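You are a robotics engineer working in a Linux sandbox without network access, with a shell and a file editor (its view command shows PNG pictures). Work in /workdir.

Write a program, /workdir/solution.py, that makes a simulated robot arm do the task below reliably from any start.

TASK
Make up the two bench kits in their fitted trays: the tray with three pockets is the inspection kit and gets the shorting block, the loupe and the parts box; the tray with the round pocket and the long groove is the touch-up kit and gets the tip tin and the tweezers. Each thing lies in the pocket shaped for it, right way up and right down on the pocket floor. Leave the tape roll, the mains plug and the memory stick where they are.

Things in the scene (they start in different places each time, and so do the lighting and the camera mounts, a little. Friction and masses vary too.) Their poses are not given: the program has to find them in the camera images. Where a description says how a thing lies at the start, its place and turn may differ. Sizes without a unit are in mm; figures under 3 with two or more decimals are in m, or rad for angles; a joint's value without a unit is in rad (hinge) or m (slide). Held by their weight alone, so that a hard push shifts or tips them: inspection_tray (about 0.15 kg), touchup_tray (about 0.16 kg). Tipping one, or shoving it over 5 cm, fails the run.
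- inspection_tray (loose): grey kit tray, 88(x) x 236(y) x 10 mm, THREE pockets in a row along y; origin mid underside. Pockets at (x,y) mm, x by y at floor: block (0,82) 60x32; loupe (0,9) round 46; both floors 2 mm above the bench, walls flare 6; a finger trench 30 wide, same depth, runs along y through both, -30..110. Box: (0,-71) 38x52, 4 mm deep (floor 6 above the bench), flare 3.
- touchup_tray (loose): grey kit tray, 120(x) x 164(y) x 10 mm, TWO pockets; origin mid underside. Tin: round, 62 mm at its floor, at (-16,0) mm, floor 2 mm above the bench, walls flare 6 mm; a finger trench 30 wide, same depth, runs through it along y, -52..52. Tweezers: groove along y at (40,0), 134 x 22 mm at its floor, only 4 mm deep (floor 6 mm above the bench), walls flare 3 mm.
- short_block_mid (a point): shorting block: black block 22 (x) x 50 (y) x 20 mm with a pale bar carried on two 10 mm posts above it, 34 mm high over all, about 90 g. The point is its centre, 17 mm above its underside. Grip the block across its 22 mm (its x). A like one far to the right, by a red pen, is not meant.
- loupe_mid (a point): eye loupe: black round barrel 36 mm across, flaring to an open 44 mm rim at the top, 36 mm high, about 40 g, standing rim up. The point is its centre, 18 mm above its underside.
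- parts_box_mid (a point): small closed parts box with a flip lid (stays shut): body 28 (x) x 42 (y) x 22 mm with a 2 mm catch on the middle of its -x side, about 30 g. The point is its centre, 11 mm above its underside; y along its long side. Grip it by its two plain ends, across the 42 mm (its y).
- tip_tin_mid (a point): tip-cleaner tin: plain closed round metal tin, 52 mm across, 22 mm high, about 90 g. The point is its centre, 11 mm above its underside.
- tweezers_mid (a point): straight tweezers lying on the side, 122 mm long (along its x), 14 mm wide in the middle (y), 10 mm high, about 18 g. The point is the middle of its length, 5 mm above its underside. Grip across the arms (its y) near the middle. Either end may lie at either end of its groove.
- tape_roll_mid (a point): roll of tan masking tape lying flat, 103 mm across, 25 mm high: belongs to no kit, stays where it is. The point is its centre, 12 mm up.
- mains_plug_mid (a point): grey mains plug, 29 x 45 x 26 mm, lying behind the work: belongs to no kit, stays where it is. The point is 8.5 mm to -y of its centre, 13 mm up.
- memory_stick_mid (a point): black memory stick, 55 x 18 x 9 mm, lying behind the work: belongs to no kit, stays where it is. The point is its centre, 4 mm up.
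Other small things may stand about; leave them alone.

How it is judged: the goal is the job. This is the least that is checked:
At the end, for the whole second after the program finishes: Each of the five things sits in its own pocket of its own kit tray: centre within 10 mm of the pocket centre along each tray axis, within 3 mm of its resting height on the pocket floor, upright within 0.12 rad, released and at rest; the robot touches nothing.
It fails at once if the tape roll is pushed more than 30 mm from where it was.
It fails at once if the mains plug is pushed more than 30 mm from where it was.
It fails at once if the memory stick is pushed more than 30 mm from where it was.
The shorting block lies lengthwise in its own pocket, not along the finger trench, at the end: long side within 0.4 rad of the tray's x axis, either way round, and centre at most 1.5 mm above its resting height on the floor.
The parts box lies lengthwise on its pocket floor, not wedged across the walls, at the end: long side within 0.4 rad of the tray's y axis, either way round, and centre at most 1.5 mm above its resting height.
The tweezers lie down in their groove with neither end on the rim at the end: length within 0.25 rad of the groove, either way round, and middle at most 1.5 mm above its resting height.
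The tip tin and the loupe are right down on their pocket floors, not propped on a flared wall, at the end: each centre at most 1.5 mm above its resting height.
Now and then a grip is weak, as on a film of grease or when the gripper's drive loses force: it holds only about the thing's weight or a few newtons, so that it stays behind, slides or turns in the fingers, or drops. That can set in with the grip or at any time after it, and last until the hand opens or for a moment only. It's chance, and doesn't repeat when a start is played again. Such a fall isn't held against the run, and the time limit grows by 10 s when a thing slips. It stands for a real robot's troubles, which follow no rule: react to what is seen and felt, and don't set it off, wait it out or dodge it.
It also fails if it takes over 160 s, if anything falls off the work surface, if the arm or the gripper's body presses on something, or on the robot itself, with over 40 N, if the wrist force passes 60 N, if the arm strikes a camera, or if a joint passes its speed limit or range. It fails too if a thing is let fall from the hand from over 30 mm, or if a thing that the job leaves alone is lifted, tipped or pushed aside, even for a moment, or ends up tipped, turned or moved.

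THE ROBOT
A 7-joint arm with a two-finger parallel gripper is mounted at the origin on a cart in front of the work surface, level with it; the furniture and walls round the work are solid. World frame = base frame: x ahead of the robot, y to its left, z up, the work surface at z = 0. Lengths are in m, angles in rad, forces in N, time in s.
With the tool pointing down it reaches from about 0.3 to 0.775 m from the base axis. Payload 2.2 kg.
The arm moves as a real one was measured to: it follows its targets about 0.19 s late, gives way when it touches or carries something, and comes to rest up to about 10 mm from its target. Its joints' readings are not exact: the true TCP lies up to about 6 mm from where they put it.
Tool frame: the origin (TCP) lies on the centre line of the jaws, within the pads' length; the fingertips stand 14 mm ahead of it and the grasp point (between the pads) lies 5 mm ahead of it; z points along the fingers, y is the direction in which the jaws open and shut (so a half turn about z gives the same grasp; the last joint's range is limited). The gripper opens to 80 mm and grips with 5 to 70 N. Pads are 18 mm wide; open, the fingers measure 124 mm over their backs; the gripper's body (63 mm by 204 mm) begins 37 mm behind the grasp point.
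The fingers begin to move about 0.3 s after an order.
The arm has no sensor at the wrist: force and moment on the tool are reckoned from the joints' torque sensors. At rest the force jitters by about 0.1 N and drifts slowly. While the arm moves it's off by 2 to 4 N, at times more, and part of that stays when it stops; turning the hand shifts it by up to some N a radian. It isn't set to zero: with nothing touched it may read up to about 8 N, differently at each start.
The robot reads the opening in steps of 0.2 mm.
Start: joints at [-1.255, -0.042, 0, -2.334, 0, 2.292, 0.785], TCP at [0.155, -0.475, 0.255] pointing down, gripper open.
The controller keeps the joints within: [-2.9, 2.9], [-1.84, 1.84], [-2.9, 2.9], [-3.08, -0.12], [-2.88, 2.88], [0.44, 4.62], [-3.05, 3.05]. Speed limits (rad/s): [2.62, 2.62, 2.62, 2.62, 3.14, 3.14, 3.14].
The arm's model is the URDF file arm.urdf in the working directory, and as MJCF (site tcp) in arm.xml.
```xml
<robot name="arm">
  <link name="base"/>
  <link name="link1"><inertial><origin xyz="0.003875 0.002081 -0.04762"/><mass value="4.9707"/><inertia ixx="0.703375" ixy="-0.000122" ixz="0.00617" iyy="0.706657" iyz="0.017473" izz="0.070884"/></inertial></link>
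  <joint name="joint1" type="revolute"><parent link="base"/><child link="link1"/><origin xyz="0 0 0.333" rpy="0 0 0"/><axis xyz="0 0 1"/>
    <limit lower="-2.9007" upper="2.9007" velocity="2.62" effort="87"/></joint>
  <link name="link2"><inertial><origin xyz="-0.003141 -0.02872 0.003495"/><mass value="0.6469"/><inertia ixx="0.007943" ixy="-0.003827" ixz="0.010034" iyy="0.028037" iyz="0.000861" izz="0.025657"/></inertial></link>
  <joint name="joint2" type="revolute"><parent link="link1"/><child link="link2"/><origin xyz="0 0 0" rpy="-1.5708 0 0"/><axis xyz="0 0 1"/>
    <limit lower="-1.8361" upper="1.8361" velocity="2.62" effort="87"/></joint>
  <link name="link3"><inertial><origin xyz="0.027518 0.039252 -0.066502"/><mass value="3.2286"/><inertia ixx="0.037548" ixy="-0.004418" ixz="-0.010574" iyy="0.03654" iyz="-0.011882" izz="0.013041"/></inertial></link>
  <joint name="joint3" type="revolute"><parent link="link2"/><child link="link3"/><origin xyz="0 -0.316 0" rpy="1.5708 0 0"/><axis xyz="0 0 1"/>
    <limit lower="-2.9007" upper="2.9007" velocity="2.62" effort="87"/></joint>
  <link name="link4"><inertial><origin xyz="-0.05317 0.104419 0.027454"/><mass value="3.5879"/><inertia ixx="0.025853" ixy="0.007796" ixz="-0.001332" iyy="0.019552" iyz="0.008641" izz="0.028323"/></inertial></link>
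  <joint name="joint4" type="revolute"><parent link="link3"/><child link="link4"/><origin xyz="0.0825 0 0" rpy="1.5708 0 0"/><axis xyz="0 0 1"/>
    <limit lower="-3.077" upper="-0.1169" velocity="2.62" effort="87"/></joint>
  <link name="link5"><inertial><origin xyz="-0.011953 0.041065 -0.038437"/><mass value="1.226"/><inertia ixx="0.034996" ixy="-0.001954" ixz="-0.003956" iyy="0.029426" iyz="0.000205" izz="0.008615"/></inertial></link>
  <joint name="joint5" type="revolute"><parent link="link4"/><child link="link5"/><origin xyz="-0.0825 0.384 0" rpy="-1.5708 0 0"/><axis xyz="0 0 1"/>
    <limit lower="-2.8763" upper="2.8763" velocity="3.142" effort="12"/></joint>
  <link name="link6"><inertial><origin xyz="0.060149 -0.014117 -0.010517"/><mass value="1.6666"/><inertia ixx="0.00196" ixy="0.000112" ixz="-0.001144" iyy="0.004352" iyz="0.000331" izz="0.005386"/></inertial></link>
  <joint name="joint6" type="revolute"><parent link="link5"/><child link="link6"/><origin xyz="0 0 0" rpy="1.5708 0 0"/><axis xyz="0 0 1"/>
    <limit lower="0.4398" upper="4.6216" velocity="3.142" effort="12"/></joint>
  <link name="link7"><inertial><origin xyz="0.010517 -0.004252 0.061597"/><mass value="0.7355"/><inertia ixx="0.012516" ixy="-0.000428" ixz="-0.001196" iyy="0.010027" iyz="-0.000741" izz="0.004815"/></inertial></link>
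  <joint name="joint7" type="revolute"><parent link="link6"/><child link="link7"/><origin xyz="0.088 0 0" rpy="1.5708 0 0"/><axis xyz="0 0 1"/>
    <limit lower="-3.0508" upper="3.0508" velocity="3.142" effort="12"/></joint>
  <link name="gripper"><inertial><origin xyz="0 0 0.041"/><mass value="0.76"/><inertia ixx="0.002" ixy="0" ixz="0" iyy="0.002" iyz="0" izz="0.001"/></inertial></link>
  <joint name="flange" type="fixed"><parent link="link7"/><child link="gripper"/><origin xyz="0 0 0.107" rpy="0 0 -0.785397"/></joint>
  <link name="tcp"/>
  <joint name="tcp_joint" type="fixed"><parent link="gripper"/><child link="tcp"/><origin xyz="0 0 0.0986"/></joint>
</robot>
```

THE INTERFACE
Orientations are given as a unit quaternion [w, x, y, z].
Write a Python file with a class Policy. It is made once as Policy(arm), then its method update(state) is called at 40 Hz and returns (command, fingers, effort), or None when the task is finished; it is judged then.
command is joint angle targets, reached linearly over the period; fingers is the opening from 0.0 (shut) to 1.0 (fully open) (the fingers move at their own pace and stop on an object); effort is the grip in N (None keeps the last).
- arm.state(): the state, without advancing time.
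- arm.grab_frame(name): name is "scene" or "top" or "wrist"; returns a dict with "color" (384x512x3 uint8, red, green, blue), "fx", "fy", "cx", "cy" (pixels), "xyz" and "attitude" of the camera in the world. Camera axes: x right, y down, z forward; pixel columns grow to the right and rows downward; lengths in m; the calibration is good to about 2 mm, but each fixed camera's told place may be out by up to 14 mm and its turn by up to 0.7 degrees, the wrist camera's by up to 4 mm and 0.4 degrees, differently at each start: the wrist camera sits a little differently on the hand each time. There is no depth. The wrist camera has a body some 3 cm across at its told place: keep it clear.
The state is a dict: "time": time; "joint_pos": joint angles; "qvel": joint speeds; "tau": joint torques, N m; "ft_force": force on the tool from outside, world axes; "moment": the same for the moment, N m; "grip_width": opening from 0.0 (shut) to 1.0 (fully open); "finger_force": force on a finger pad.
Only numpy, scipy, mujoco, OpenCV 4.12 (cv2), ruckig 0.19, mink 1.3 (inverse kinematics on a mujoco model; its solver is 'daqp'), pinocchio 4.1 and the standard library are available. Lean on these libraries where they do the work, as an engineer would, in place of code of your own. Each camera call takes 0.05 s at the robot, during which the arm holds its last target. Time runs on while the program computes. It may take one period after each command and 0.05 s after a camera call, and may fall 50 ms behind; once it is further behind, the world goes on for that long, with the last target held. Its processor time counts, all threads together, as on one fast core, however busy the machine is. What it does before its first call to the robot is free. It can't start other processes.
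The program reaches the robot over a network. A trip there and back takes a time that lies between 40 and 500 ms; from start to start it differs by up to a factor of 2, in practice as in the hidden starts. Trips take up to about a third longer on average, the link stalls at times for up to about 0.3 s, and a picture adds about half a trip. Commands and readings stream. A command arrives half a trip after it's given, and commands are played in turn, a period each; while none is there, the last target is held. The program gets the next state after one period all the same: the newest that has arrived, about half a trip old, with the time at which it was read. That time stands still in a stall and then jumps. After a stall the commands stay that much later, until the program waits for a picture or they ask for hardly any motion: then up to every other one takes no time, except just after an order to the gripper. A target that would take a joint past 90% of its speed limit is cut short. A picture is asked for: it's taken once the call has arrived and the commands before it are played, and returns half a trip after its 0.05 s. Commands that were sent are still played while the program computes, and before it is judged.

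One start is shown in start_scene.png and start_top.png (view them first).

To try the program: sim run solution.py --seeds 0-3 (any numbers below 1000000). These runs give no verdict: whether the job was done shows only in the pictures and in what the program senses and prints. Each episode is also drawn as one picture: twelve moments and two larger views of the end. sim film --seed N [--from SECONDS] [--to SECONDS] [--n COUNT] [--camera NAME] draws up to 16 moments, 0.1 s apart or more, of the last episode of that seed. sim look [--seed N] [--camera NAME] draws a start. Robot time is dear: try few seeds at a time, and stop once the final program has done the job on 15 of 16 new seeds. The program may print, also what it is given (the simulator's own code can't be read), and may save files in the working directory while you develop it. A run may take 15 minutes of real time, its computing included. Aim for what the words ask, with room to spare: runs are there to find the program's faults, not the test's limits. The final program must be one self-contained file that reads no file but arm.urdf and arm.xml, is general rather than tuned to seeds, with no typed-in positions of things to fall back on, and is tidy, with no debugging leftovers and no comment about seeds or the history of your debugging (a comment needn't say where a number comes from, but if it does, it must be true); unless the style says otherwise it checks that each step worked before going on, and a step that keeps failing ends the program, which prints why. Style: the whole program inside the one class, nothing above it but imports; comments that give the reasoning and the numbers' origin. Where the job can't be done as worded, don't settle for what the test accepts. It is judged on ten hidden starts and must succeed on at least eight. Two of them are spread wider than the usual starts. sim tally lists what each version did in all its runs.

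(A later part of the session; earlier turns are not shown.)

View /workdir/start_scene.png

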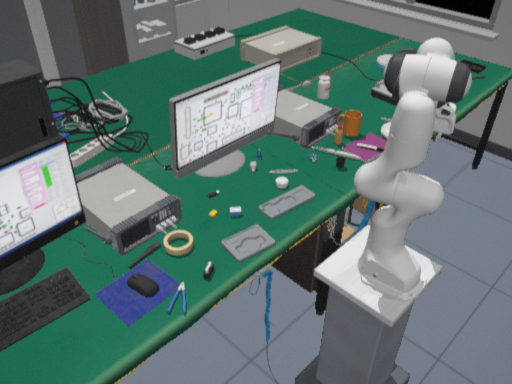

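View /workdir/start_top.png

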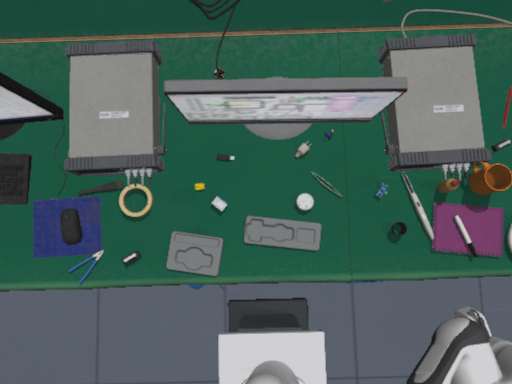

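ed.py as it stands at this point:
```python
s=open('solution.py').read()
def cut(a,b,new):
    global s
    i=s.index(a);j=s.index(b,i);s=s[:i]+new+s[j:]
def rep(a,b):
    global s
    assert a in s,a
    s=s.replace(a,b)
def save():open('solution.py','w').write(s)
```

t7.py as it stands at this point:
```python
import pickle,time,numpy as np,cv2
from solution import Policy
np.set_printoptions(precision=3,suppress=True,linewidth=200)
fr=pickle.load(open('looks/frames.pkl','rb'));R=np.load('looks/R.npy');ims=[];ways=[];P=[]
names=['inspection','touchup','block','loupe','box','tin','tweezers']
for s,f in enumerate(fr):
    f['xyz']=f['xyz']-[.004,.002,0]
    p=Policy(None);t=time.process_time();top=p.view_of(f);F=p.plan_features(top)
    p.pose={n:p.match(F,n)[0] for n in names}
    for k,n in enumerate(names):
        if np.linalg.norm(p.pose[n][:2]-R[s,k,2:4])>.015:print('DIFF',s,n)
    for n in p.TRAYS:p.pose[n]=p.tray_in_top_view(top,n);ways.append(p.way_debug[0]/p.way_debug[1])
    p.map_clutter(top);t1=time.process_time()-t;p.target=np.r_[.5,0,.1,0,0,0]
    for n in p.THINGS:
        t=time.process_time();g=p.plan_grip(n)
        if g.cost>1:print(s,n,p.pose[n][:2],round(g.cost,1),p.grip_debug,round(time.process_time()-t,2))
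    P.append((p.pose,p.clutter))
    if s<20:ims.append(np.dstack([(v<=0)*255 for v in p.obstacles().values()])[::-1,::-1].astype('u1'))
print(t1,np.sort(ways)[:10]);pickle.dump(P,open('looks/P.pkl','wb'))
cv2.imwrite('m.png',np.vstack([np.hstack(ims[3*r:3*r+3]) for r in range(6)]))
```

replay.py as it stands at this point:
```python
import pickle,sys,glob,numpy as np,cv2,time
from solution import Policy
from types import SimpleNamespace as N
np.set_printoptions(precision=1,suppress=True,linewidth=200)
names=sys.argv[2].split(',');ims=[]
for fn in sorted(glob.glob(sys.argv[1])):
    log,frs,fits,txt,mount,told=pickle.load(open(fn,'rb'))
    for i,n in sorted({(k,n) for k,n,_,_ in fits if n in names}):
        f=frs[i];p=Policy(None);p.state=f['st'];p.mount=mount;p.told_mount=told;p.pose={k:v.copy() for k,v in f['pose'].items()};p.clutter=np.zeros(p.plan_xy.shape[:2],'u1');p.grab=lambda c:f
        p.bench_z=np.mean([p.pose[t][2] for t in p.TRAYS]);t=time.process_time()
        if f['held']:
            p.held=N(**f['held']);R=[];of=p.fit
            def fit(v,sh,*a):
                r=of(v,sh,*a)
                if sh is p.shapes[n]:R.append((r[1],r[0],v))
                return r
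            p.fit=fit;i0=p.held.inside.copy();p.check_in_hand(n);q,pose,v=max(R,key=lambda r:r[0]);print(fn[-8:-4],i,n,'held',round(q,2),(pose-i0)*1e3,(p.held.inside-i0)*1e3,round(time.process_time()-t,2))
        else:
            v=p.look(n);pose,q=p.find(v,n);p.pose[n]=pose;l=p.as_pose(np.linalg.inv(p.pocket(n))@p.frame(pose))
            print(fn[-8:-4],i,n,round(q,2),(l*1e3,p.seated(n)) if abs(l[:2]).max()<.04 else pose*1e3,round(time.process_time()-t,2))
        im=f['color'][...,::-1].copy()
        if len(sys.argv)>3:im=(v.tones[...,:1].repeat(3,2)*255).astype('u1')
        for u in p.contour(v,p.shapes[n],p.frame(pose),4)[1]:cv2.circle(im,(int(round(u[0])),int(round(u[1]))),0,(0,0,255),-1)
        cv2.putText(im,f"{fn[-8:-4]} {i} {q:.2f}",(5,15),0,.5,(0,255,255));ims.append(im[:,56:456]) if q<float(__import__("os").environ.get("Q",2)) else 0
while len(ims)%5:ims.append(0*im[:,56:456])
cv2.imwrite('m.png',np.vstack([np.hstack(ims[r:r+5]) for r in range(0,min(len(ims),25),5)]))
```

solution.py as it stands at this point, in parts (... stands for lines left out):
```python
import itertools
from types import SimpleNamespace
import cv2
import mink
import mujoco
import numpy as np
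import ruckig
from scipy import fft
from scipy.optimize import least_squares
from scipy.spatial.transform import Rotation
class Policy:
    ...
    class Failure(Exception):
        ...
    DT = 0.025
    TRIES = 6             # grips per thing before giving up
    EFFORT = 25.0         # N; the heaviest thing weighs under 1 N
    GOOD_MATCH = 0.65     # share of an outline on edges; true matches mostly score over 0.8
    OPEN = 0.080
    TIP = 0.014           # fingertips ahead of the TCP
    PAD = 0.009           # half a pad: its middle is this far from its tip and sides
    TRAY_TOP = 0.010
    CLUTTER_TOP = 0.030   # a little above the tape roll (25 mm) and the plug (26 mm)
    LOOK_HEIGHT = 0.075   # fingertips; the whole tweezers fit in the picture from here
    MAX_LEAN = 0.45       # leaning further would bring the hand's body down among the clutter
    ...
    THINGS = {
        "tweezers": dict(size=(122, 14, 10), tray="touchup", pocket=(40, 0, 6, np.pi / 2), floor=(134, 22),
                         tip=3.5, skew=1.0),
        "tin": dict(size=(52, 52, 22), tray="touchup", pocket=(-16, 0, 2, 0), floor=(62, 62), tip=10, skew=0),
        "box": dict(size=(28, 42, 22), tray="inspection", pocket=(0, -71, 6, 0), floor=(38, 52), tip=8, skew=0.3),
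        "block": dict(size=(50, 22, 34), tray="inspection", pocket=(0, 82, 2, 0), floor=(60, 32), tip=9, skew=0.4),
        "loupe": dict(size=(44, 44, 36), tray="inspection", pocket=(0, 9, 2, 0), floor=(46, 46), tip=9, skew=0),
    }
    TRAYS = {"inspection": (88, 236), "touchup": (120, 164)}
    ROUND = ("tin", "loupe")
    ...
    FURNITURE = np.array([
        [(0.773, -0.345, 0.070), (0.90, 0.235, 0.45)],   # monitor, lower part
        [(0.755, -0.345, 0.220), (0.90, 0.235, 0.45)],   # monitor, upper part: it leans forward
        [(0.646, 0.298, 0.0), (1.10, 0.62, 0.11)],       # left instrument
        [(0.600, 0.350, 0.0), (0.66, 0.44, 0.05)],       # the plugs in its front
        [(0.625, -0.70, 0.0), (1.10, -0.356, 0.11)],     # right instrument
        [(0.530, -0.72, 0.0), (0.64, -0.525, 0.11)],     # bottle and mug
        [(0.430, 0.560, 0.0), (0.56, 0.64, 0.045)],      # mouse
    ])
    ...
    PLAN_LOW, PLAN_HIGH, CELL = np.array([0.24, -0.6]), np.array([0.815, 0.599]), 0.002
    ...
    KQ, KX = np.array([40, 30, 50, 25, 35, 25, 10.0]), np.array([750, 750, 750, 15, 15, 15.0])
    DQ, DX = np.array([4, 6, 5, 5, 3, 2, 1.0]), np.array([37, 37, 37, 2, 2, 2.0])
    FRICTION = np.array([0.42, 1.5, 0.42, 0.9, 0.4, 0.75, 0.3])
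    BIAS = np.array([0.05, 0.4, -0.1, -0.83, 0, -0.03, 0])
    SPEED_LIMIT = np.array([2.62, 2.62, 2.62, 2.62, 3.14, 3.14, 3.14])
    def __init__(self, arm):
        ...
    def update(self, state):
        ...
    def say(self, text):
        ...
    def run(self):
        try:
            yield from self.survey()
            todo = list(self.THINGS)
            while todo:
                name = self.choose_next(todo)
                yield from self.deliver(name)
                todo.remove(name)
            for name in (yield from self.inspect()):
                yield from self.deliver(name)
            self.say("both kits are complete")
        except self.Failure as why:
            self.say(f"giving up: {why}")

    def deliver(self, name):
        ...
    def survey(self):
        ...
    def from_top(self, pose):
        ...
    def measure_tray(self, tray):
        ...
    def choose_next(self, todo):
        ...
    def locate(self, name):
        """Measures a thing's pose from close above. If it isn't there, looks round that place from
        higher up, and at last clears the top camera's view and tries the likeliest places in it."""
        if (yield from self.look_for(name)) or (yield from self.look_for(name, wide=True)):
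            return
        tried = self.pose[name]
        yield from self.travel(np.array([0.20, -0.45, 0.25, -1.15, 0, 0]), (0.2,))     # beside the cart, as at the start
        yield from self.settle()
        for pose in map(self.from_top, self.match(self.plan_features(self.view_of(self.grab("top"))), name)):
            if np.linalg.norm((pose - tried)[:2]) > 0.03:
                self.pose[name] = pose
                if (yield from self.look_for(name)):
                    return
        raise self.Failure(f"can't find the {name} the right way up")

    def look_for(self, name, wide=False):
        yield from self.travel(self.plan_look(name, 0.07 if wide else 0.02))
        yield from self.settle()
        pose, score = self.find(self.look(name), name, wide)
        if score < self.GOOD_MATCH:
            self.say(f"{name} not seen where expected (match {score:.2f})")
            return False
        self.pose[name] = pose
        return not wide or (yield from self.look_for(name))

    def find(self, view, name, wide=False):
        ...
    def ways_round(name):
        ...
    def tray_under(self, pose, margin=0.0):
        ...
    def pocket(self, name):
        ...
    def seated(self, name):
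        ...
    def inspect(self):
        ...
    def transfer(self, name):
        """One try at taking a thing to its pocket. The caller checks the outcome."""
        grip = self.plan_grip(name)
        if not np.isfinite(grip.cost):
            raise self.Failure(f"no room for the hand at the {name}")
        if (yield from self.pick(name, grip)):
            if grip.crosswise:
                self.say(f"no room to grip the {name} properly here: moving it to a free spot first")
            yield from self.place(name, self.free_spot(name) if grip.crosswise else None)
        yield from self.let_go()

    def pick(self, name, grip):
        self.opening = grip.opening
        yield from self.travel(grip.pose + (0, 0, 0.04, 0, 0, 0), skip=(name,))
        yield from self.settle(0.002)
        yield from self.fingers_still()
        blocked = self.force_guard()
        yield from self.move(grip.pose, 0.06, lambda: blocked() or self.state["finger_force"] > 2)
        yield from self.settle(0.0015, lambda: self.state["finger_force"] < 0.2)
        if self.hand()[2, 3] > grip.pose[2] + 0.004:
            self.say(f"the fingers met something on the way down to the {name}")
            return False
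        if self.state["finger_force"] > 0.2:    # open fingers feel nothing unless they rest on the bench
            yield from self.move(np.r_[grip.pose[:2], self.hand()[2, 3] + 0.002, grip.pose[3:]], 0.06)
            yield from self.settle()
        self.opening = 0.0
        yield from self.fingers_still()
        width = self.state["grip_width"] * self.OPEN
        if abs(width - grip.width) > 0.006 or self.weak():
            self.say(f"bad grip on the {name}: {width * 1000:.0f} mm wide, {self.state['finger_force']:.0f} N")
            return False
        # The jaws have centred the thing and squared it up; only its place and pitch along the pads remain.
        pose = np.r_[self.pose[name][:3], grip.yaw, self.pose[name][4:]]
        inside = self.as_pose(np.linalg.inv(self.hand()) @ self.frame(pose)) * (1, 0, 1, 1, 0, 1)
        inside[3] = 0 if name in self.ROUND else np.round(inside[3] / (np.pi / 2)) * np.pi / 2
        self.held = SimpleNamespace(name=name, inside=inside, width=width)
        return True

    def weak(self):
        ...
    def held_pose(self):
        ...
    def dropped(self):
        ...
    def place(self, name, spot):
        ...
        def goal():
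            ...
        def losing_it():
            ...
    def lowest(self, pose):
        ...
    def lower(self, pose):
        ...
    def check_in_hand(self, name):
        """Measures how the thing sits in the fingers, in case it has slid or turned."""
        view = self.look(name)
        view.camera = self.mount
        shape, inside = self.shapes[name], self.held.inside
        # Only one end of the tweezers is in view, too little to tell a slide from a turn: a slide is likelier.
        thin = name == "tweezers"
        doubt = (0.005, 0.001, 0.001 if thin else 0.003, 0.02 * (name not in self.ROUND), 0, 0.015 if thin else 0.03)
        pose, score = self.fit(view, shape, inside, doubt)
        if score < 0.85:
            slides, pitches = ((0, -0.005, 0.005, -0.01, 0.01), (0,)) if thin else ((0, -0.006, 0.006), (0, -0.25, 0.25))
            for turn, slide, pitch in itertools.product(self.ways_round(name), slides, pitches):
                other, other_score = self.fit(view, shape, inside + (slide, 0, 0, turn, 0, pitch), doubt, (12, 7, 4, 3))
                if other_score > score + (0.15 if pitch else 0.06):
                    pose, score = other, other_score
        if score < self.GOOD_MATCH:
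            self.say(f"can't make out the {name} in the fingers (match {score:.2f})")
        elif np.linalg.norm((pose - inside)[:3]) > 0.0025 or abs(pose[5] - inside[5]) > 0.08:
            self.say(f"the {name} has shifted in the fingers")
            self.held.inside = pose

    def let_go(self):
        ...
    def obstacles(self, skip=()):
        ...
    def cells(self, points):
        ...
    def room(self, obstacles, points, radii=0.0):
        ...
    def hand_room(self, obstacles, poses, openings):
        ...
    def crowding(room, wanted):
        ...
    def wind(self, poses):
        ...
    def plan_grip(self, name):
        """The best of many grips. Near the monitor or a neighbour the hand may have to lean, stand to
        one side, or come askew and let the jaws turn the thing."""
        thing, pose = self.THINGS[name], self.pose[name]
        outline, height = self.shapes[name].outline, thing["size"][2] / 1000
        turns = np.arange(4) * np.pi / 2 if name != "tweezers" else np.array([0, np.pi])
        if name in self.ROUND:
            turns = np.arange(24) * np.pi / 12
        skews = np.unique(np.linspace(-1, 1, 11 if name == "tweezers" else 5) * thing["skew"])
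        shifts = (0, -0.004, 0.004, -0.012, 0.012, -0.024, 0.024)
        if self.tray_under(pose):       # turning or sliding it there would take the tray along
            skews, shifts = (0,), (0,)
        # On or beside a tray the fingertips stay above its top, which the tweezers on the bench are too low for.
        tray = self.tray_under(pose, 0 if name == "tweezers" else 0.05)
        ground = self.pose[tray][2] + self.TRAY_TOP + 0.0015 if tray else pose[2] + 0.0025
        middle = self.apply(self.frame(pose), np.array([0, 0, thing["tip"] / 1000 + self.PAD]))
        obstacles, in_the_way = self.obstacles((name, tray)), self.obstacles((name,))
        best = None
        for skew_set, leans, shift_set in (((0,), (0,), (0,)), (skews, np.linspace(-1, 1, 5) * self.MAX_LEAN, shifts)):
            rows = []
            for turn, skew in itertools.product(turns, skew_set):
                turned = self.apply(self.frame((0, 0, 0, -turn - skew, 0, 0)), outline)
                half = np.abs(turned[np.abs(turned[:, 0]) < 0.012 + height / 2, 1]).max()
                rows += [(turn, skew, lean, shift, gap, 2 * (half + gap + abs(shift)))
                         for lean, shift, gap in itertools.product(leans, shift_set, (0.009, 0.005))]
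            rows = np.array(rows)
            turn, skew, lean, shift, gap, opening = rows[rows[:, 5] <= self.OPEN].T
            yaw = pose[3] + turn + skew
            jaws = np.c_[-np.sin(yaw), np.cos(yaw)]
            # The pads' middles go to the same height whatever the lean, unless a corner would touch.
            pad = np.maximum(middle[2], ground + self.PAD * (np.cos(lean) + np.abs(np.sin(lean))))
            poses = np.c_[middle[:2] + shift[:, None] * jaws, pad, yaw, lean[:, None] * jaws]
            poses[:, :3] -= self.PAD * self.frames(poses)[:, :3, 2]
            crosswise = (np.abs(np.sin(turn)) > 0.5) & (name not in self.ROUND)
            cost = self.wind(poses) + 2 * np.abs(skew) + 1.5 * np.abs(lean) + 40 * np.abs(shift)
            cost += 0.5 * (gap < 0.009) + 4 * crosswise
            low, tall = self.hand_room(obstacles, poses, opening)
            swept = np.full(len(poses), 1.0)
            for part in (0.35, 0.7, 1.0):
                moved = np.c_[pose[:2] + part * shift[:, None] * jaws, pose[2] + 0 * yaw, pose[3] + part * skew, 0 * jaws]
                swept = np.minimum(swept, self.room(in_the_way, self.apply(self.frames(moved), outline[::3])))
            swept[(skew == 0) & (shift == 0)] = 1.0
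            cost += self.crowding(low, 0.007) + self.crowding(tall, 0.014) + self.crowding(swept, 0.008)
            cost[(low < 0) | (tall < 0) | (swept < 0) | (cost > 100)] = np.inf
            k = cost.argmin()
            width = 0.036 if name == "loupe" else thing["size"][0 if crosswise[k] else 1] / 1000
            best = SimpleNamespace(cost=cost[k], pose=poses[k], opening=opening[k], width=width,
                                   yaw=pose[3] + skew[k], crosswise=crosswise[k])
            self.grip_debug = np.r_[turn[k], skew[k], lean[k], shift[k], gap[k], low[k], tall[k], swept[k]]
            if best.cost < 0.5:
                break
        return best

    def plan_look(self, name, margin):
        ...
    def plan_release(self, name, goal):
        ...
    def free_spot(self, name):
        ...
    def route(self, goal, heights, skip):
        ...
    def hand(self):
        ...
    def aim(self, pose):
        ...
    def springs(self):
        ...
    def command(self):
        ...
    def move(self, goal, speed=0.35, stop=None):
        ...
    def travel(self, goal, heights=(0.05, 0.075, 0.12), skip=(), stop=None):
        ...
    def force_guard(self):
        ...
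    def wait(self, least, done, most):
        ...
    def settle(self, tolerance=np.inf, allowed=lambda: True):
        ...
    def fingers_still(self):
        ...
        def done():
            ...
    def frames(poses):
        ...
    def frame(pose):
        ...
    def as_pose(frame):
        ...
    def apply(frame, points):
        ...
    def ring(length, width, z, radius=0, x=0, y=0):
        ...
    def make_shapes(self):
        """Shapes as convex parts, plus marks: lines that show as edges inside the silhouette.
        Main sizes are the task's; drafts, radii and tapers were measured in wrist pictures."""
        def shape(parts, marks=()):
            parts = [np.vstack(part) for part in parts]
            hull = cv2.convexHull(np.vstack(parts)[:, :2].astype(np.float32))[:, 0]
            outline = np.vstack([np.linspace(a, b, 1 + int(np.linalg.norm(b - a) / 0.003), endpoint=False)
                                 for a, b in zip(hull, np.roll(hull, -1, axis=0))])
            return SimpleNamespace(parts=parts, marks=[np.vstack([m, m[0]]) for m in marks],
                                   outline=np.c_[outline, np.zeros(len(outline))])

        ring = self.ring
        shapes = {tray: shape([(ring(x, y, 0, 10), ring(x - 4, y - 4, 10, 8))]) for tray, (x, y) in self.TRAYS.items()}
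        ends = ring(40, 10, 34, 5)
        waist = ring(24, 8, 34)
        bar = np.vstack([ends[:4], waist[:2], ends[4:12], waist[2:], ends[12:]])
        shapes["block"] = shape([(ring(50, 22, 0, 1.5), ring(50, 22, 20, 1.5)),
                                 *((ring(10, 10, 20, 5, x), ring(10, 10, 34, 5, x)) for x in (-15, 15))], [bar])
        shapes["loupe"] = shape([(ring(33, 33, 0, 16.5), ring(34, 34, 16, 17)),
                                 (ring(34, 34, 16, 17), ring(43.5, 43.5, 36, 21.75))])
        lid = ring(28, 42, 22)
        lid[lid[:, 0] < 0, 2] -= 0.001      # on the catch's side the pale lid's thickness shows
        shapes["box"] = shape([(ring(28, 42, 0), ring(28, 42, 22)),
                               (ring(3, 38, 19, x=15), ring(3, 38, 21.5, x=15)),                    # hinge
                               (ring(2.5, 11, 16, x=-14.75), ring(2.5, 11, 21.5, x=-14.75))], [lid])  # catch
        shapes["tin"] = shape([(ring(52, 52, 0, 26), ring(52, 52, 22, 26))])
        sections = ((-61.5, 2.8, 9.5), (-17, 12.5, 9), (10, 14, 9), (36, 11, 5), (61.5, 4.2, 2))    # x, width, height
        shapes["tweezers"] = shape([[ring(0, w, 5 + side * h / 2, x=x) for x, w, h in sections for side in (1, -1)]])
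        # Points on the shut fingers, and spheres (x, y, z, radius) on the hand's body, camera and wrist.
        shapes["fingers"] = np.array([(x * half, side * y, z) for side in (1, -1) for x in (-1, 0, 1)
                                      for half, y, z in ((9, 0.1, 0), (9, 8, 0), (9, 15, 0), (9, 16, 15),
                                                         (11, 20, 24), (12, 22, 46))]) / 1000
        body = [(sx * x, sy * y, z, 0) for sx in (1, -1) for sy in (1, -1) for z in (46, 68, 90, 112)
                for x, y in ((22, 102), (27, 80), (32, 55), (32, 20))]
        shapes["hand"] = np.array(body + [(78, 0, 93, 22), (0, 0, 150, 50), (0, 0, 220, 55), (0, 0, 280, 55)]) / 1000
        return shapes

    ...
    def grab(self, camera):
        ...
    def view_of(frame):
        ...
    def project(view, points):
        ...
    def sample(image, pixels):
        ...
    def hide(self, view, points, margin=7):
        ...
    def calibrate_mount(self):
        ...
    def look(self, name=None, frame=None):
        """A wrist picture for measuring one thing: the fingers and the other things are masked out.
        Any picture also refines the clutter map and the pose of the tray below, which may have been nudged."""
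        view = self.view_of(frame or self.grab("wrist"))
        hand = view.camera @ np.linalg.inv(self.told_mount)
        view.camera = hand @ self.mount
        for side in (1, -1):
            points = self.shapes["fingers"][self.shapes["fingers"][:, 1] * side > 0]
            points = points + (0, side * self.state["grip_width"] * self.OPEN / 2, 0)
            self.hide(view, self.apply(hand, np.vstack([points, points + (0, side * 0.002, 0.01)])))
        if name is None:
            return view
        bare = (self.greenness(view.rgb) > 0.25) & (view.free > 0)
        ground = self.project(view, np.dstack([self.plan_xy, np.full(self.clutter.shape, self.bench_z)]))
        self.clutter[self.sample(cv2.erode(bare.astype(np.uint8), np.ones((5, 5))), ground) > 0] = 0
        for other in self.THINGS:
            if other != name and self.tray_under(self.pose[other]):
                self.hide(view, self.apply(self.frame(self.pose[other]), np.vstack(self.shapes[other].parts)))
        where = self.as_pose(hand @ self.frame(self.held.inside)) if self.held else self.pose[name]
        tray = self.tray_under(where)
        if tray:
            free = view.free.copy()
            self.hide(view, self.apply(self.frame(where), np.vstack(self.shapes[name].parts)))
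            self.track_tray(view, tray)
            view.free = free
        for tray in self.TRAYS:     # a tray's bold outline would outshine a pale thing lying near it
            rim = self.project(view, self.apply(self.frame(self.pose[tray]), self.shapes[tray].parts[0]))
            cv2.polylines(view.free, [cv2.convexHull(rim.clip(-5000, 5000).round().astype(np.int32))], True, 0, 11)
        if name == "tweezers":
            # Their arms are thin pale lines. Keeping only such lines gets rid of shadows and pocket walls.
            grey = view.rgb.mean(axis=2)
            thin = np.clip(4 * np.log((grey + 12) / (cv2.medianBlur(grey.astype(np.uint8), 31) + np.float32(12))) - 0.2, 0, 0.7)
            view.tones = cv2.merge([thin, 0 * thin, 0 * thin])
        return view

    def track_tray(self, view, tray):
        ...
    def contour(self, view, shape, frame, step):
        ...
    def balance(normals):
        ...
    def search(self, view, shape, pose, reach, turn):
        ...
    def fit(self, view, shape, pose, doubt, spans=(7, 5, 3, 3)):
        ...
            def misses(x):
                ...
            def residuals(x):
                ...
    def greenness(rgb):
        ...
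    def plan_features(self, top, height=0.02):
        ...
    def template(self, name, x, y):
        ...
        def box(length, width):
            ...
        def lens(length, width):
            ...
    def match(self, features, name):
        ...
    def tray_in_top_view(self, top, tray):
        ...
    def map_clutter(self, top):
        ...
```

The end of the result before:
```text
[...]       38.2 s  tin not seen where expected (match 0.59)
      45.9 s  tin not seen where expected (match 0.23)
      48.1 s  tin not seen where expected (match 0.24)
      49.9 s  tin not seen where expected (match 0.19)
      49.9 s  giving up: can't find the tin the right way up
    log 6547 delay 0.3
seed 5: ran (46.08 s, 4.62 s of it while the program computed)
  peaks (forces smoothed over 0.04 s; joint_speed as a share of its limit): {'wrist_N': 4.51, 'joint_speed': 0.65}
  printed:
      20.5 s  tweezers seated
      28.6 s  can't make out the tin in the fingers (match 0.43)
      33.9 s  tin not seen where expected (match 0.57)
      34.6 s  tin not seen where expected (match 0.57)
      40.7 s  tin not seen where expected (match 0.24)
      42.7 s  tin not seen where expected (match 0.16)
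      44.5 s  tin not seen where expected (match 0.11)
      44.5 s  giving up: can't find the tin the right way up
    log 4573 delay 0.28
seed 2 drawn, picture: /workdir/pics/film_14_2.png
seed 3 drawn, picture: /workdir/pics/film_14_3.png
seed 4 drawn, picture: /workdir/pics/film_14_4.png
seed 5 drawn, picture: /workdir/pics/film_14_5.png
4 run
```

```bash
cd /workdir; cp runs/*.pkl old/; sed -i 's/ims.append(im\[:,56:456\]) if/ims.append(im[:,56:456]) if .28<q and/' replay.py; Q=.8 python replay.py 'runs/*.pkl' tweezers,box,block,tin,loupe | awk '/shifted|False/ || $4<0.8 || ($4=="held" && $5<.8)'; grep -hE "PICK|picked|letgo|POCKET|>>" runs/2311.txt runs/9932.txt | grep -v "^ *9[0-9].*POCKET"
```

View /workdir/m.png

```text
2311 7 tin 0.77 (array([-1.3,  0.3, -2.1,  1. , -0. ,  0. ]), np.True_) 0.32
  68.6 s  the tweezers has shifted in the fingers
2311 18 tweezers held 0.78 [-20.2   0.1   0.1  19.    0.   -0.8] [-20.2   0.1   0.1  19.    0.   -0.8] 0.93
2311 19 tweezers 0.86 (array([    4.5,    -2.9,    -0.3, -3037.4,    -0. ,     0. ]), np.False_) 0.75
2311 22 tin 0.69 (array([ 0. ,  0.2,  0.2, -1.1, -0. ,  0. ]), np.True_) 0.35
2311 23 loupe 0.53 (array([ 0.5, -1.8, -1. ,  0.9, -0. ,  0. ]), np.True_) 0.52
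4573 6 tweezers held 0.72 [-1.2  0.4 -0.  11.8  0.   0.2] [0. 0. 0. 0. 0. 0.] 0.95
4573 9 tin held 0.43 [ 0.2 -0.1  0.4  0.   0.  -1.7] [0. 0. 0. 0. 0. 0.] 0.91
4573 10 tin 0.57 (array([ 1.6,  0.1,  0.9,  0.8, -0. ,  0. ]), np.True_) 0.21
4573 11 tin 0.58 (array([ 1.6,  0. ,  1. ,  0.7, -0. ,  0. ]), np.True_) 0.2
4573 13 tin 0.24 [  565.5  -205.7     2.3 -1570.8     0.      0. ] 0.19
4573 14 tin 0.16 [  548.6    56.7     2.3 -1570.8     0.      0. ] 0.29
4573 15 tin 0.11 [  564.5   156.5     2.1 -1570.8     0.      0. ] 0.31
6547 9 tin held 0.59 [-1.1  0.3 -0.2  0.   0.  -9.8] [0. 0. 0. 0. 0. 0.] 0.87
6547 10 tin 0.6 (array([ 2.1, -0.2,  1.1, -0.2, -0. ,  0. ]), np.True_) 0.2
6547 11 tin 0.59 (array([ 2.1, -0.2,  1.1, -0. , -0. ,  0. ]), np.True_) 0.2
6547 13 tin 0.23 [  707.    152.7     2.2 -1570.8     0.      0. ] 0.15
6547 14 tin 0.24 [  492.4  -205.7     2.7 -1570.8     0.      0. ] 0.25
6547 15 tin 0.19 [  507.1   -94.5     2.4 -1570.8     0.      0. ] 0.28
9932 18 box held 0.34 [   0.1    0.5    2.1 3141.2    0.  -251.3] [0. 0. 0. 0. 0. 0.] 3.06
9932 19 box 1.0 (array([  0.2,   0.7,   1.8, 268.8,  -0. ,   0. ]), np.False_) 0.52
9932 22 block 0.7 (array([  0.2,   1.9,  -1.9, -11. ,  -0. ,   0. ]), np.True_) 0.51
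9932 22 box 0.78 (array([-0.5, -1.6, -3.2, -9.5, -0. ,  0. ]), np.True_) 0.7
   7.3 PICK tin 0.0 [1570.8    0.     0.     0.     9.    25.8   40.4 1000. ] 70
  10.7  picked True 51.4 25.0 err [ 0.8 -0.7  0.4] [ -0.9   0.  -10.4   0.    0.    0.8]
  15.3  letgo err [-0.   0.2  0.8] F [-1.5  0.2 -4.3] 51.4 25.0
  17.3 POCKET tin [-1.3  0.3 -2.1  1.  -0.   0. ] True
  17.3 >> tin seated
  19.5 PICK box 0.0 [3141.6    0.     0.     0.     9.    44.  1000.  1000. ] 60
  23.2  picked True 42.2 25.0 err [ 0.3 -0.5 -0. ] [  -0.5    0.    -8.  3141.6    0.     2.1]
  28.3  letgo err [1.3 0.2 1.4] F [-0.9 -0.2 -1.9] 42.2 25.0
  30.4 POCKET box [   1.1    0.5   -0.5 3139.7   -0.     0. ] True
  30.4 >> box seated
  32.9 PICK block 0.2 [ 0.   0.   0.   4.   9.  19.6 13.2 74.7] 48
  36.6  picked True 21.7 25.0 err [1.1 0.5 0.4] [-1.2 -0.  -9.3 -0.   0.   2.1]
  44.2  letgo err [1.1 0.3 0.3] F [ 0.3 -0.3 -6.5] 21.7 25.0
  46.2 POCKET block [ 0.6  0.3 -0.3 -0.2 -0.   0. ] True
  46.2 >> block seated
  48.5 PICK loupe 0.0 [ 785.4    0.     0.     0.     9.     9.2   83.9 1000. ] 61
  51.9  picked True 35.9 22.9 err [0.1 0.2 1.3] [  0.   -0.  -10.3   0.   -0.    0.1]
  57.3  letgo err [0.7 0.1 1.2] F [-0.7 -1.2 -3.1] 35.9 22.7
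  59.3 POCKET loupe [ 1.   0.3  0.2 -0.3 -0.   0. ] True
  59.3 >> loupe seated
  61.2 PICK tweezers 4.6 [3141.6 -800.  -450.     4.     9.     6.2   14.5    4.4] 77
  66.3  picked True 11.7 24.7 err [1.  1.  0.7] [  -7.9   -0.    -4.  3141.6    0.   453.7]
  68.6 >> the tweezers has shifted in the fingers
  71.3  letgo err [0.1 1.6 0.9] F [-2.1  0.9 -3.9] 11.7 24.7
  74.3 POCKET tweezers [    4.5    -2.9    -0.3 -3037.4    -0.      0. ] False
  74.3 PICK tweezers 1.5 [3141.6    0.     0.     0.     5.     4.8   42.9 1000. ] 24
  78.5  picked True 12.6 24.7 err [ 0.7 -0.4  0.3] [    0.3     0.     -6.1 -3141.6     0.      1.2]
  82.1  letgo err [-0.2  0.6  1.1] F [-2.   0.2 -5.5] 12.6 24.7
  84.0 POCKET tweezers [  -0.2   -1.1   -1.1 3115.1   -0.     0. ] True
  84.0 >> tweezers seated
  86.4 POCKET tweezers [   0.1   -1.    -5.2 3115.3   -0.     0. ] True
  86.4 POCKET tin [ 0.   0.2 -0.  -1.7 -0.   0. ] True
  88.7 POCKET box [   1.1   -0.4   -0.6 3140.6   -0.     0. ] True
  88.7 POCKET block [ 1.   1.7 -1.3  9.8 -0.   0. ] True
  90.9 >> loupe seated
  90.9 >> both kits are complete
   7.8 PICK tin 0.0 [1570.8    0.     0.     0.     9.    17.7   49.3 1000. ] 70
  11.1  picked True 51.4 25.0 err [0.2 0.1 1.4] [ -0.2  -0.  -11.4   0.   -0.    2.3]
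  17.0  letgo err [ 0.3 -0.3  1. ] F [-1.3  0.5  1. ] 51.4 25.0
  18.9 POCKET tin [ 0.1  0.1 -0.6 -0.9 -0.   0. ] True
  18.9 >> tin seated
  21.1 PICK block 0.1 [   0.     0.     0.     0.     9.     7.4   12.4 1000. ] 40
  25.5  picked True 21.7 25.0 err [ 0.3  0.1 -0.1] [-0.3 -0.  -8.9 -0.   0.   1.1]
  32.5  letgo err [-0.5 -0.2 -1.1] F [-1.9 -0.6  2.4] 21.7 25.0
  34.4 POCKET block [-0.6 -0.2 -0.7 -0.8 -0.   0. ] True
  34.4 >> block seated
  36.2 PICK loupe 0.0 [1570.8    0.     0.     0.     9.    50.3 1000.  1000. ] 61
  39.6  picked True 36.4 23.4 err [ 0.6 -0.1  0.9] [ -0.6   0.  -11.4   0.   -0.    1.9]
  44.0  letgo err [ 1.2 -0.1  2.1] F [-1.   0.9  2. ] 36.4 23.6
  45.9 POCKET loupe [ 0.8 -0.3  0.4 -0.2 -0.   0. ] True
  45.9 >> loupe seated
  48.4 PICK tweezers 2.4 [3141.6 -800.     0.     0.     9.    30.5   10.1   33.5] 69
  53.0  picked True 12.4 25.3 err [0.3 0.5 0.5] [   0.5   -0.    -4.  3141.6   -0.    -0.4]
  57.6  letgo err [-1.  -0.5  0.2] F [ 2.8 -0.3  1.3] 12.4 25.3
  59.6 POCKET tweezers [ 1.7  0.3  0.4 53.1 -0.   0. ] True
  59.6 >> tweezers seated
  64.3 PICK box 1.9 [   0.  -300.  -450.     4.     9.     8.5   11.5   58. ] 74
  71.5  picked True 46.2 24.9 err [1.7 1.6 0.1] [ -9.5  -0.   -5.4  -0.    0.  451.9]
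  74.2 >> can't make out the box in the fingers (match 0.31)
  78.0  letgo err [1.2 1.2 1.4] F [-0.6 -0.2  0.1] 46.2 24.9
  81.0 POCKET box [  0.2   0.7   1.8 268.8  -0.    0. ] False
  81.0 PICK box 0.0 [   0.     0.     0.     0.     9.     7.3 1000.  1000. ] 60
  85.0  picked True 42.2 25.0 err [ 1.  -0.3 -0.1] [-0.9  0.  -7.9  0.   0.   2.9]
  89.8  letgo err [1.6 0.3 3.2] F [-0.4  0.5  4. ] 42.2 25.0
  91.8 >> box seated
  96.0 >> both kits are complete
```

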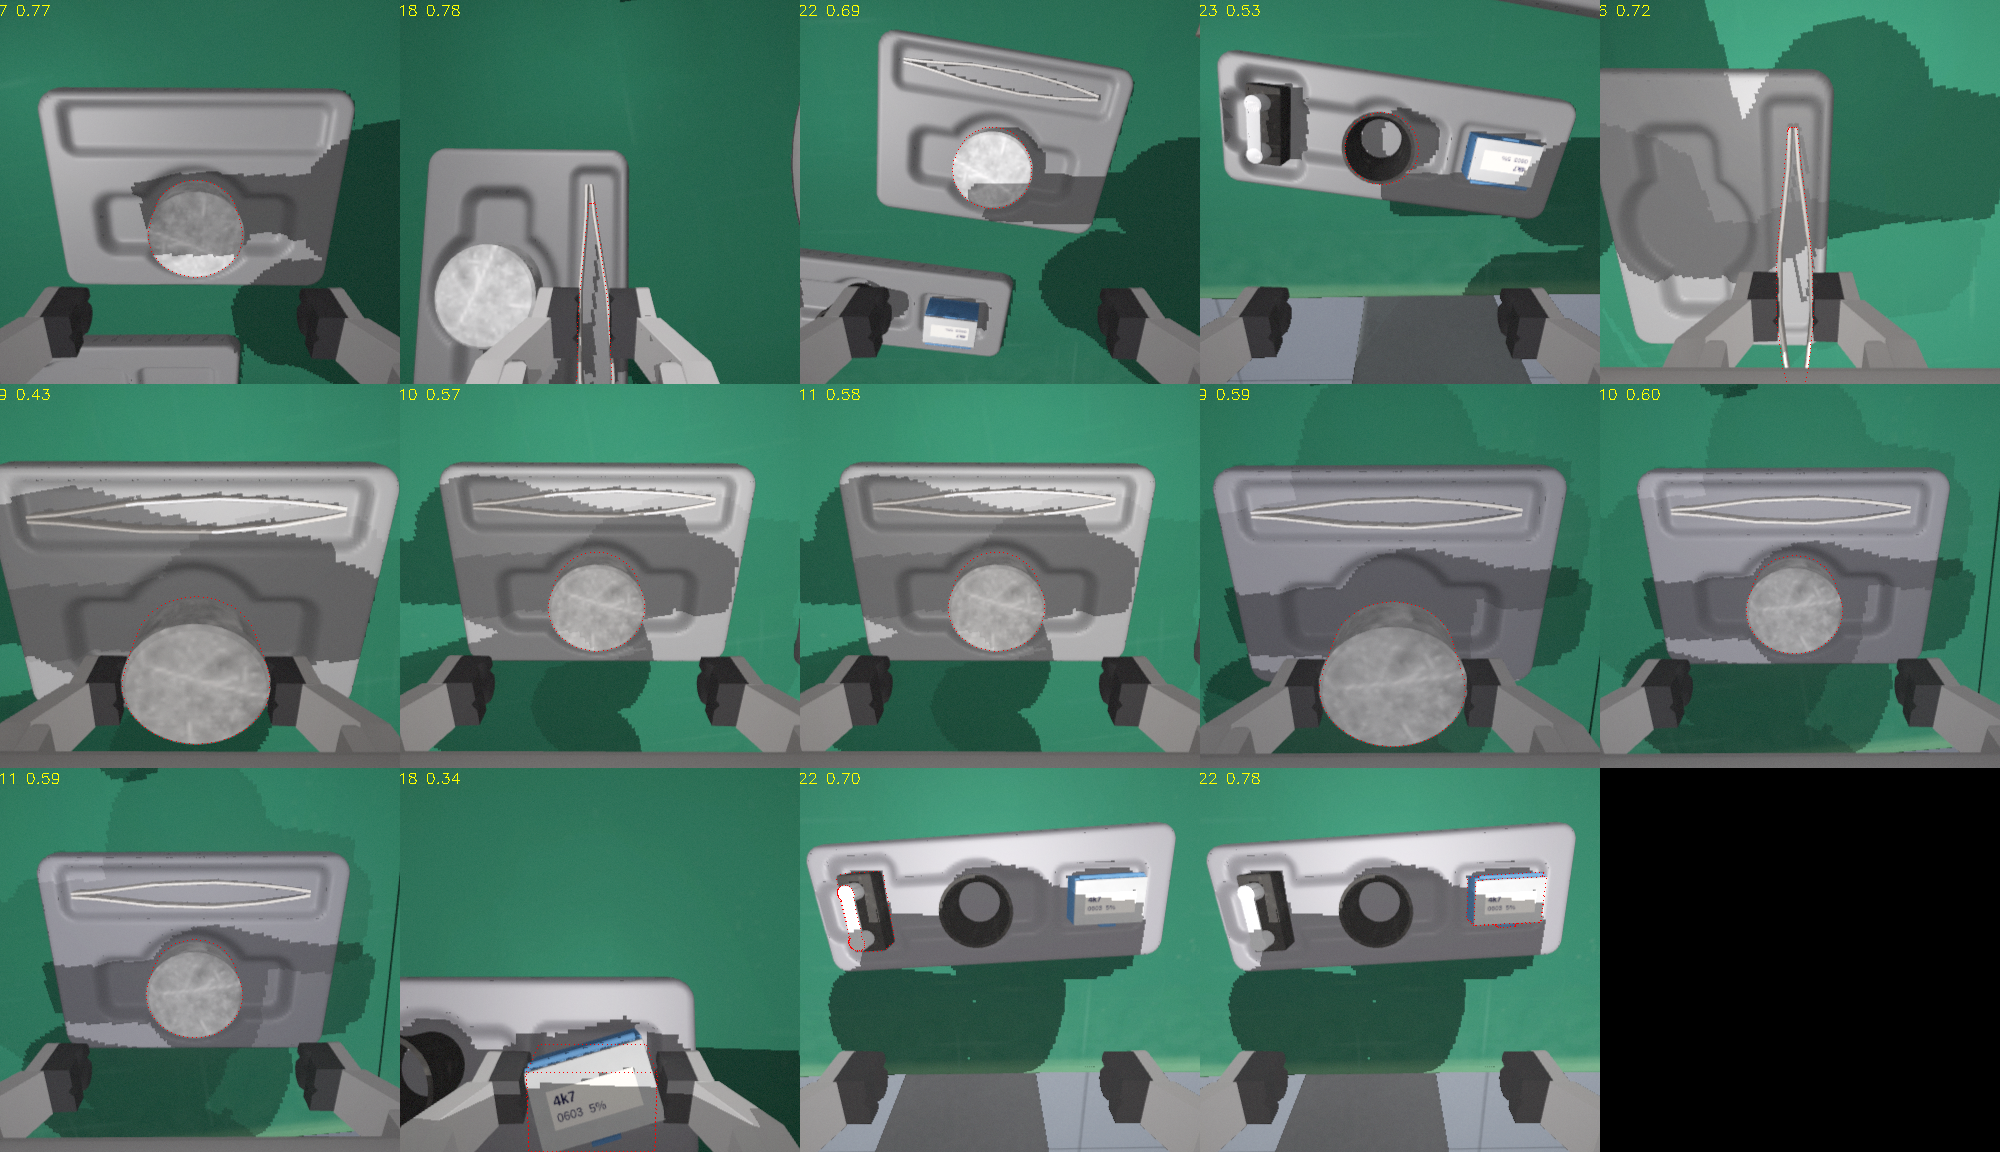

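```bash
cd /workdir; python - <<'E'
from ed import *
rep('''shape([(ring(52, 52, 0, 26), ring(52, 52, 22, 26))])''','''shape([(ring(52, 52, 0, 26), ring(52, 52, 22, 26))], [ring(51.5, 51.5, 22, 25.75)])''')
cut("            todo = list(self.THINGS)","            for name in (yield from self.inspect",'''            todo, put_off = list(self.THINGS), []
            while todo:
                name = self.choose_next(todo)
                todo.remove(name)
                try:
                    yield from self.deliver(name)
                except self.Failure as why:     # it may go better with the other things out of the way
                    self.say(f"{why}; leaving it until last")
                    put_off.append(name)
            for name in put_off:
                yield from self.deliver(name)
''')
rep('''                if (yield from self.look_for(name)):
                    return
        raise''','''                if (yield from self.look_for(name)):
                    return
        self.pose[name] = tried
        raise''')
rep('''        if (yield from self.pick(name, grip)):
''','''        if (yield from self.pick(name, grip)) and not grip.turn_only:
''')
rep('''        self.held = SimpleNamespace(name=name, inside=inside, width=width)''','''        self.held = SimpleNamespace(name=name, inside=inside, width=width, skew=grip.skew)''')
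rep("yaw=pose[3] + skew[k], crosswise=crosswise[k])","yaw=pose[3] + skew[k], skew=skew[k], crosswise=crosswise[k], turn_only=turn_only[k])")
rep("            cost += 0.5 * (gap < 0.009) + 4 * crosswise\n","""            # Turned far, the tweezers also slide up to 20 mm lengthwise, so that pinch is followed by a fresh look.
            turn_only = (np.abs(skew) > 0.3) & (name == "tweezers")
            cost += 0.5 * (gap < 0.009) + 4 * crosswise + 1.5 * turn_only
""")
rep("""            swept[(skew == 0) & (shift == 0)] = 1.0
            cost += self.crowding(low, 0.007) + self.crowding(tall, 0.014) + self.crowding(swept, 0.008)
""","""            swept[(skew == 0) & (shift == 0)] = 1.0
            cost += self.crowding(low, 0.007) + self.crowding(tall, 0.014)
            cost += self.crowding(swept, np.where(turn_only, 0.02, 0.008))
""")
cut("        pose, score = self.fit(view, shape, inside, doubt)\n","        if score < self.GOOD_MATCH:\n            self.say(f\"can't make out the {name} in",'''        pose, score = self.fit(view, shape, inside, doubt)
        # Other guesses must fit clearly better: it slid, or didn't turn with the jaws, or swung on the pads.
        skew = self.held.skew
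        changes = [(slide, 0, 0, 0, 0, 0) for slide in (-0.005, 0.005, -0.01, 0.01)]
        changes += [(0, 0, 0, -skew * part, 0, 0) for part in (0.5, 1) if skew]
        changes += [(-np.sin(pitch) * 0.018, 0, 0, 0, 0, pitch) for pitch in (-0.25, 0.25, -0.5, 0.5) if not thin]
        for change in changes:
            if score < 0.75:
                other, other_score = self.fit(view, shape, inside + change, doubt, (12, 7, 4, 3))
                if other_score > score + (0.15 if change[5] else 0.06):
                    pose, score = other, other_score
''')
rep("or abs(pose[5] - inside[5]) > 0.08:","or np.abs(pose - inside)[3:].max() > 0.05:")
rep("0.02 * (name not in self.ROUND), 0,","0.03 * (name not in self.ROUND), 0,")
rep('''        if name is None:
            return view
''','''        body = self.shapes["hand"]
        self.hide(view, self.apply(hand, body[body[:, 2] < 0.05, :3]))
        if name is None:
            return view
''')
save()
E
sed -i "s/p.held=N(\*\*f\['held'\])/p.held=N(**{'skew':-.3*(n=='box'),**f['held']})/" replay.py
Q=.8 python replay.py 'runs/*.pkl' box,tin | grep -v " 0\.[12]"; python t7.py | awk '$2=="tweezers"' | cut -c1-120;  rm runs/*; sim run dev.py --seeds 4-7
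```

```text
  13.3 s  the tin has shifted in the fingers
2311 6 tin held 0.75 [ -5.6   0.   -0.8   0.    0.  503.3] [ -5.6   0.   -0.8   0.    0.  503.3] 0.66
2311 8 box 0.96 [ 389.   265.2    2.3 2880.8    0.     0. ] 0.38
2311 10 box 0.83 (array([   1.1,    0.5,   -0.5, 3139.7,   -0. ,    0. ]), np.True_) 0.4
2311 23 box 0.89 (array([   1.1,   -0.4,   -0.6, 3140.6,   -0. ,    0. ]), np.True_) 0.61
  28.6 s  can't make out the tin in the fingers (match 0.39)
  31.7 s  can't make out the tin in the fingers (match 0.32)
6547 9 tin held 0.34 [ 0.3  0.  -0.3  0.   0.   3.1] [0. 0. 0. 0. 0. 0.] 0.62
  14.2 s  can't make out the tin in the fingers (match 0.58)
9932 6 tin held 0.71 [ -5.7  -0.1  -1.2   0.    0.  503.8] [0. 0. 0. 0. 0. 0.] 0.57
9932 17 box 0.9 [ 527.6 -369.9    1.9 1328.9    0.     0. ] 0.41
  74.2 s  the box has shifted in the fingers
9932 18 box held 0.86 [ -0.6  -0.2   0.9 282.1   0.  -24.6] [ -0.6  -0.2   0.9 282.1   0.  -24.6] 1.01
9932 20 box held 1.0 [-0.6 -0.  -0.2 -5.2  0.   7.3] [0. 0. 0. 0. 0. 0.] 0.08
9932 22 box 0.78 (array([-0.5, -1.6, -3.2, -9.5, -0. ,  0. ]), np.True_) 0.66
2 tweezers [ 0.692 -0.08 ] 7.3 [ 0.    -0.6   -0.45   0.004  0.005  0.006  0.01   0.011] 0.07
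3 tweezers [0.636 0.246] 3.1 [ 0.    -0.6    0.225  0.     0.009  0.025  0.015  0.034] 0.08
7 tweezers [0.704 0.136] 2.6 [ 0.    -0.2   -0.45   0.024  0.005  0.027  0.014  0.065] 0.08
12 tweezers [0.634 0.24 ] 1.1 [ 0.     0.2   -0.45   0.     0.009  0.027  0.014  0.053] 0.08
18 tweezers [0.696 0.03 ] 4.1 [ 3.142 -0.8   -0.45   0.004  0.009  0.008  0.013  0.019] 0.07
19 tweezers [0.546 0.414] 17.5 [0.    0.    0.45  0.024 0.005 0.002 0.002 0.004] 0.09
20 tweezers [ 0.622 -0.11 ] 1.1 [ 0.     0.    -0.225  0.     0.005  0.006  0.05   1.   ] 0.07
27 tweezers [0.65  0.236] 3.2 [ 0.    -0.8    0.     0.     0.009  0.027  0.016  0.034] 0.08
33 tweezers [0.694 0.092] 3.8 [ 0.    -0.8   -0.45   0.     0.009  0.016  0.018  0.023] 0.07
35 tweezers [ 0.678 -0.152] 9.5 [ 0.    -0.6   -0.45  -0.012  0.009  0.004  0.012  0.008] 0.08
36 tweezers [ 0.364 -0.46 ] 2.1 [0.    0.    0.45  0.    0.005 0.005 0.059 1.   ] 0.07
37 tweezers [ 0.532 -0.348] 1.6 [0.    0.    0.    0.024 0.005 0.026 0.013 0.049] 0.08
38 tweezers [0.654 0.162] 10.8 [ 0.    -0.2    0.    -0.024  0.005  0.009  0.015  0.   ] 0.08
47 tweezers [0.56  0.332] 2.7 [ 0.    -0.2   -0.45   0.024  0.005  0.017  0.013  0.041] 0.08
50 tweezers [ 0.704 -0.014] 9.4 [ 0.    -0.4   -0.45   0.004  0.005  0.006  0.006  0.01 ] 0.07
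52 tweezers [0.604 0.242] 1.6 [ 3.142 -0.2   -0.45   0.004  0.009  0.03   0.012  0.062] 0.08
67 tweezers [0.622 0.226] 2.6 [ 0.     0.2    0.    -0.024  0.005  0.026  0.01   0.058] 0.08
71 tweezers [0.66  0.158] 1.1 [ 0.     0.    -0.45   0.     0.009  0.006  0.014  1.   ] 0.08
75 tweezers [ 0.526 -0.358] 1.6 [0.    0.    0.    0.024 0.005 0.025 0.018 0.037] 0.08
seed 4: ran (89.27 s, 5.56 s of it while the program computed)
  peaks (forces smoothed over 0.04 s; joint_speed as a share of its limit): {'wrist_N': 5.04, 'joint_speed': 0.48}
  printed:
      21.4 s  tweezers seated
      31.4 s  can't make out the tin in the fingers (match 0.31)
      36.9 s  tin seated
      53.1 s  box seated
      68.7 s  block seated
      81.4 s  loupe seated
      87.3 s  both kits are complete
    log 6547 delay 0.3
seed 5: ran (81.68 s, 6.04 s of it while the program computed)
  peaks (forces smoothed over 0.04 s; joint_speed as a share of its limit): {'wrist_N': 4.88, 'joint_speed': 0.65}
  printed:
      15.1 s  the tweezers has shifted in the fingers
      19.9 s  tweezers seated
      28.0 s  can't make out the tin in the fingers (match 0.40)
      33.3 s  tin seated
      45.9 s  box seated
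      59.8 s  block seated
      75.5 s  loupe seated
      79.5 s  both kits are complete
    log 4573 delay 0.28
seed 6: ran (86.19 s, 7.25 s of it while the program computed)
  peaks (forces smoothed over 0.04 s; joint_speed as a share of its limit): {'wrist_N': 7.8, 'joint_speed': 0.67}
  printed:
      14.9 s  the tweezers has shifted in the fingers
      19.1 s  tweezers seated
      32.4 s  box seated
      45.8 s  block seated
      58.2 s  loupe seated
      72.9 s  can't make out the tin in the fingers (match 0.40)
      77.8 s  tin seated
      84.3 s  giving up: no room for the hand at the tweezers
    log 8709 delay 0.21
seed 7: ran (91.71 s, 6.39 s of it while the program computed)
  peaks (forces smoothed over 0.04 s; joint_speed as a share of its limit): {'wrist_N': 4.92, 'joint_speed': 0.66}
  printed:
      12.6 s  can't make out the tin in the fingers (match 0.61)
      17.2 s  tin seated
      28.9 s  box seated
      40.8 s  block seated
      53.6 s  loupe seated
      84.7 s  tweezers seated
      89.4 s  both kits are complete
    log 5368 delay 0.18
seed 4 drawn, picture: /workdir/pics/film_18_4.png
seed 5 drawn, picture: /workdir/pics/film_18_5.png
seed 6 drawn, picture: /workdir/pics/film_18_6.png
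seed 7 drawn, picture: /workdir/pics/film_18_7.png
4 run
```

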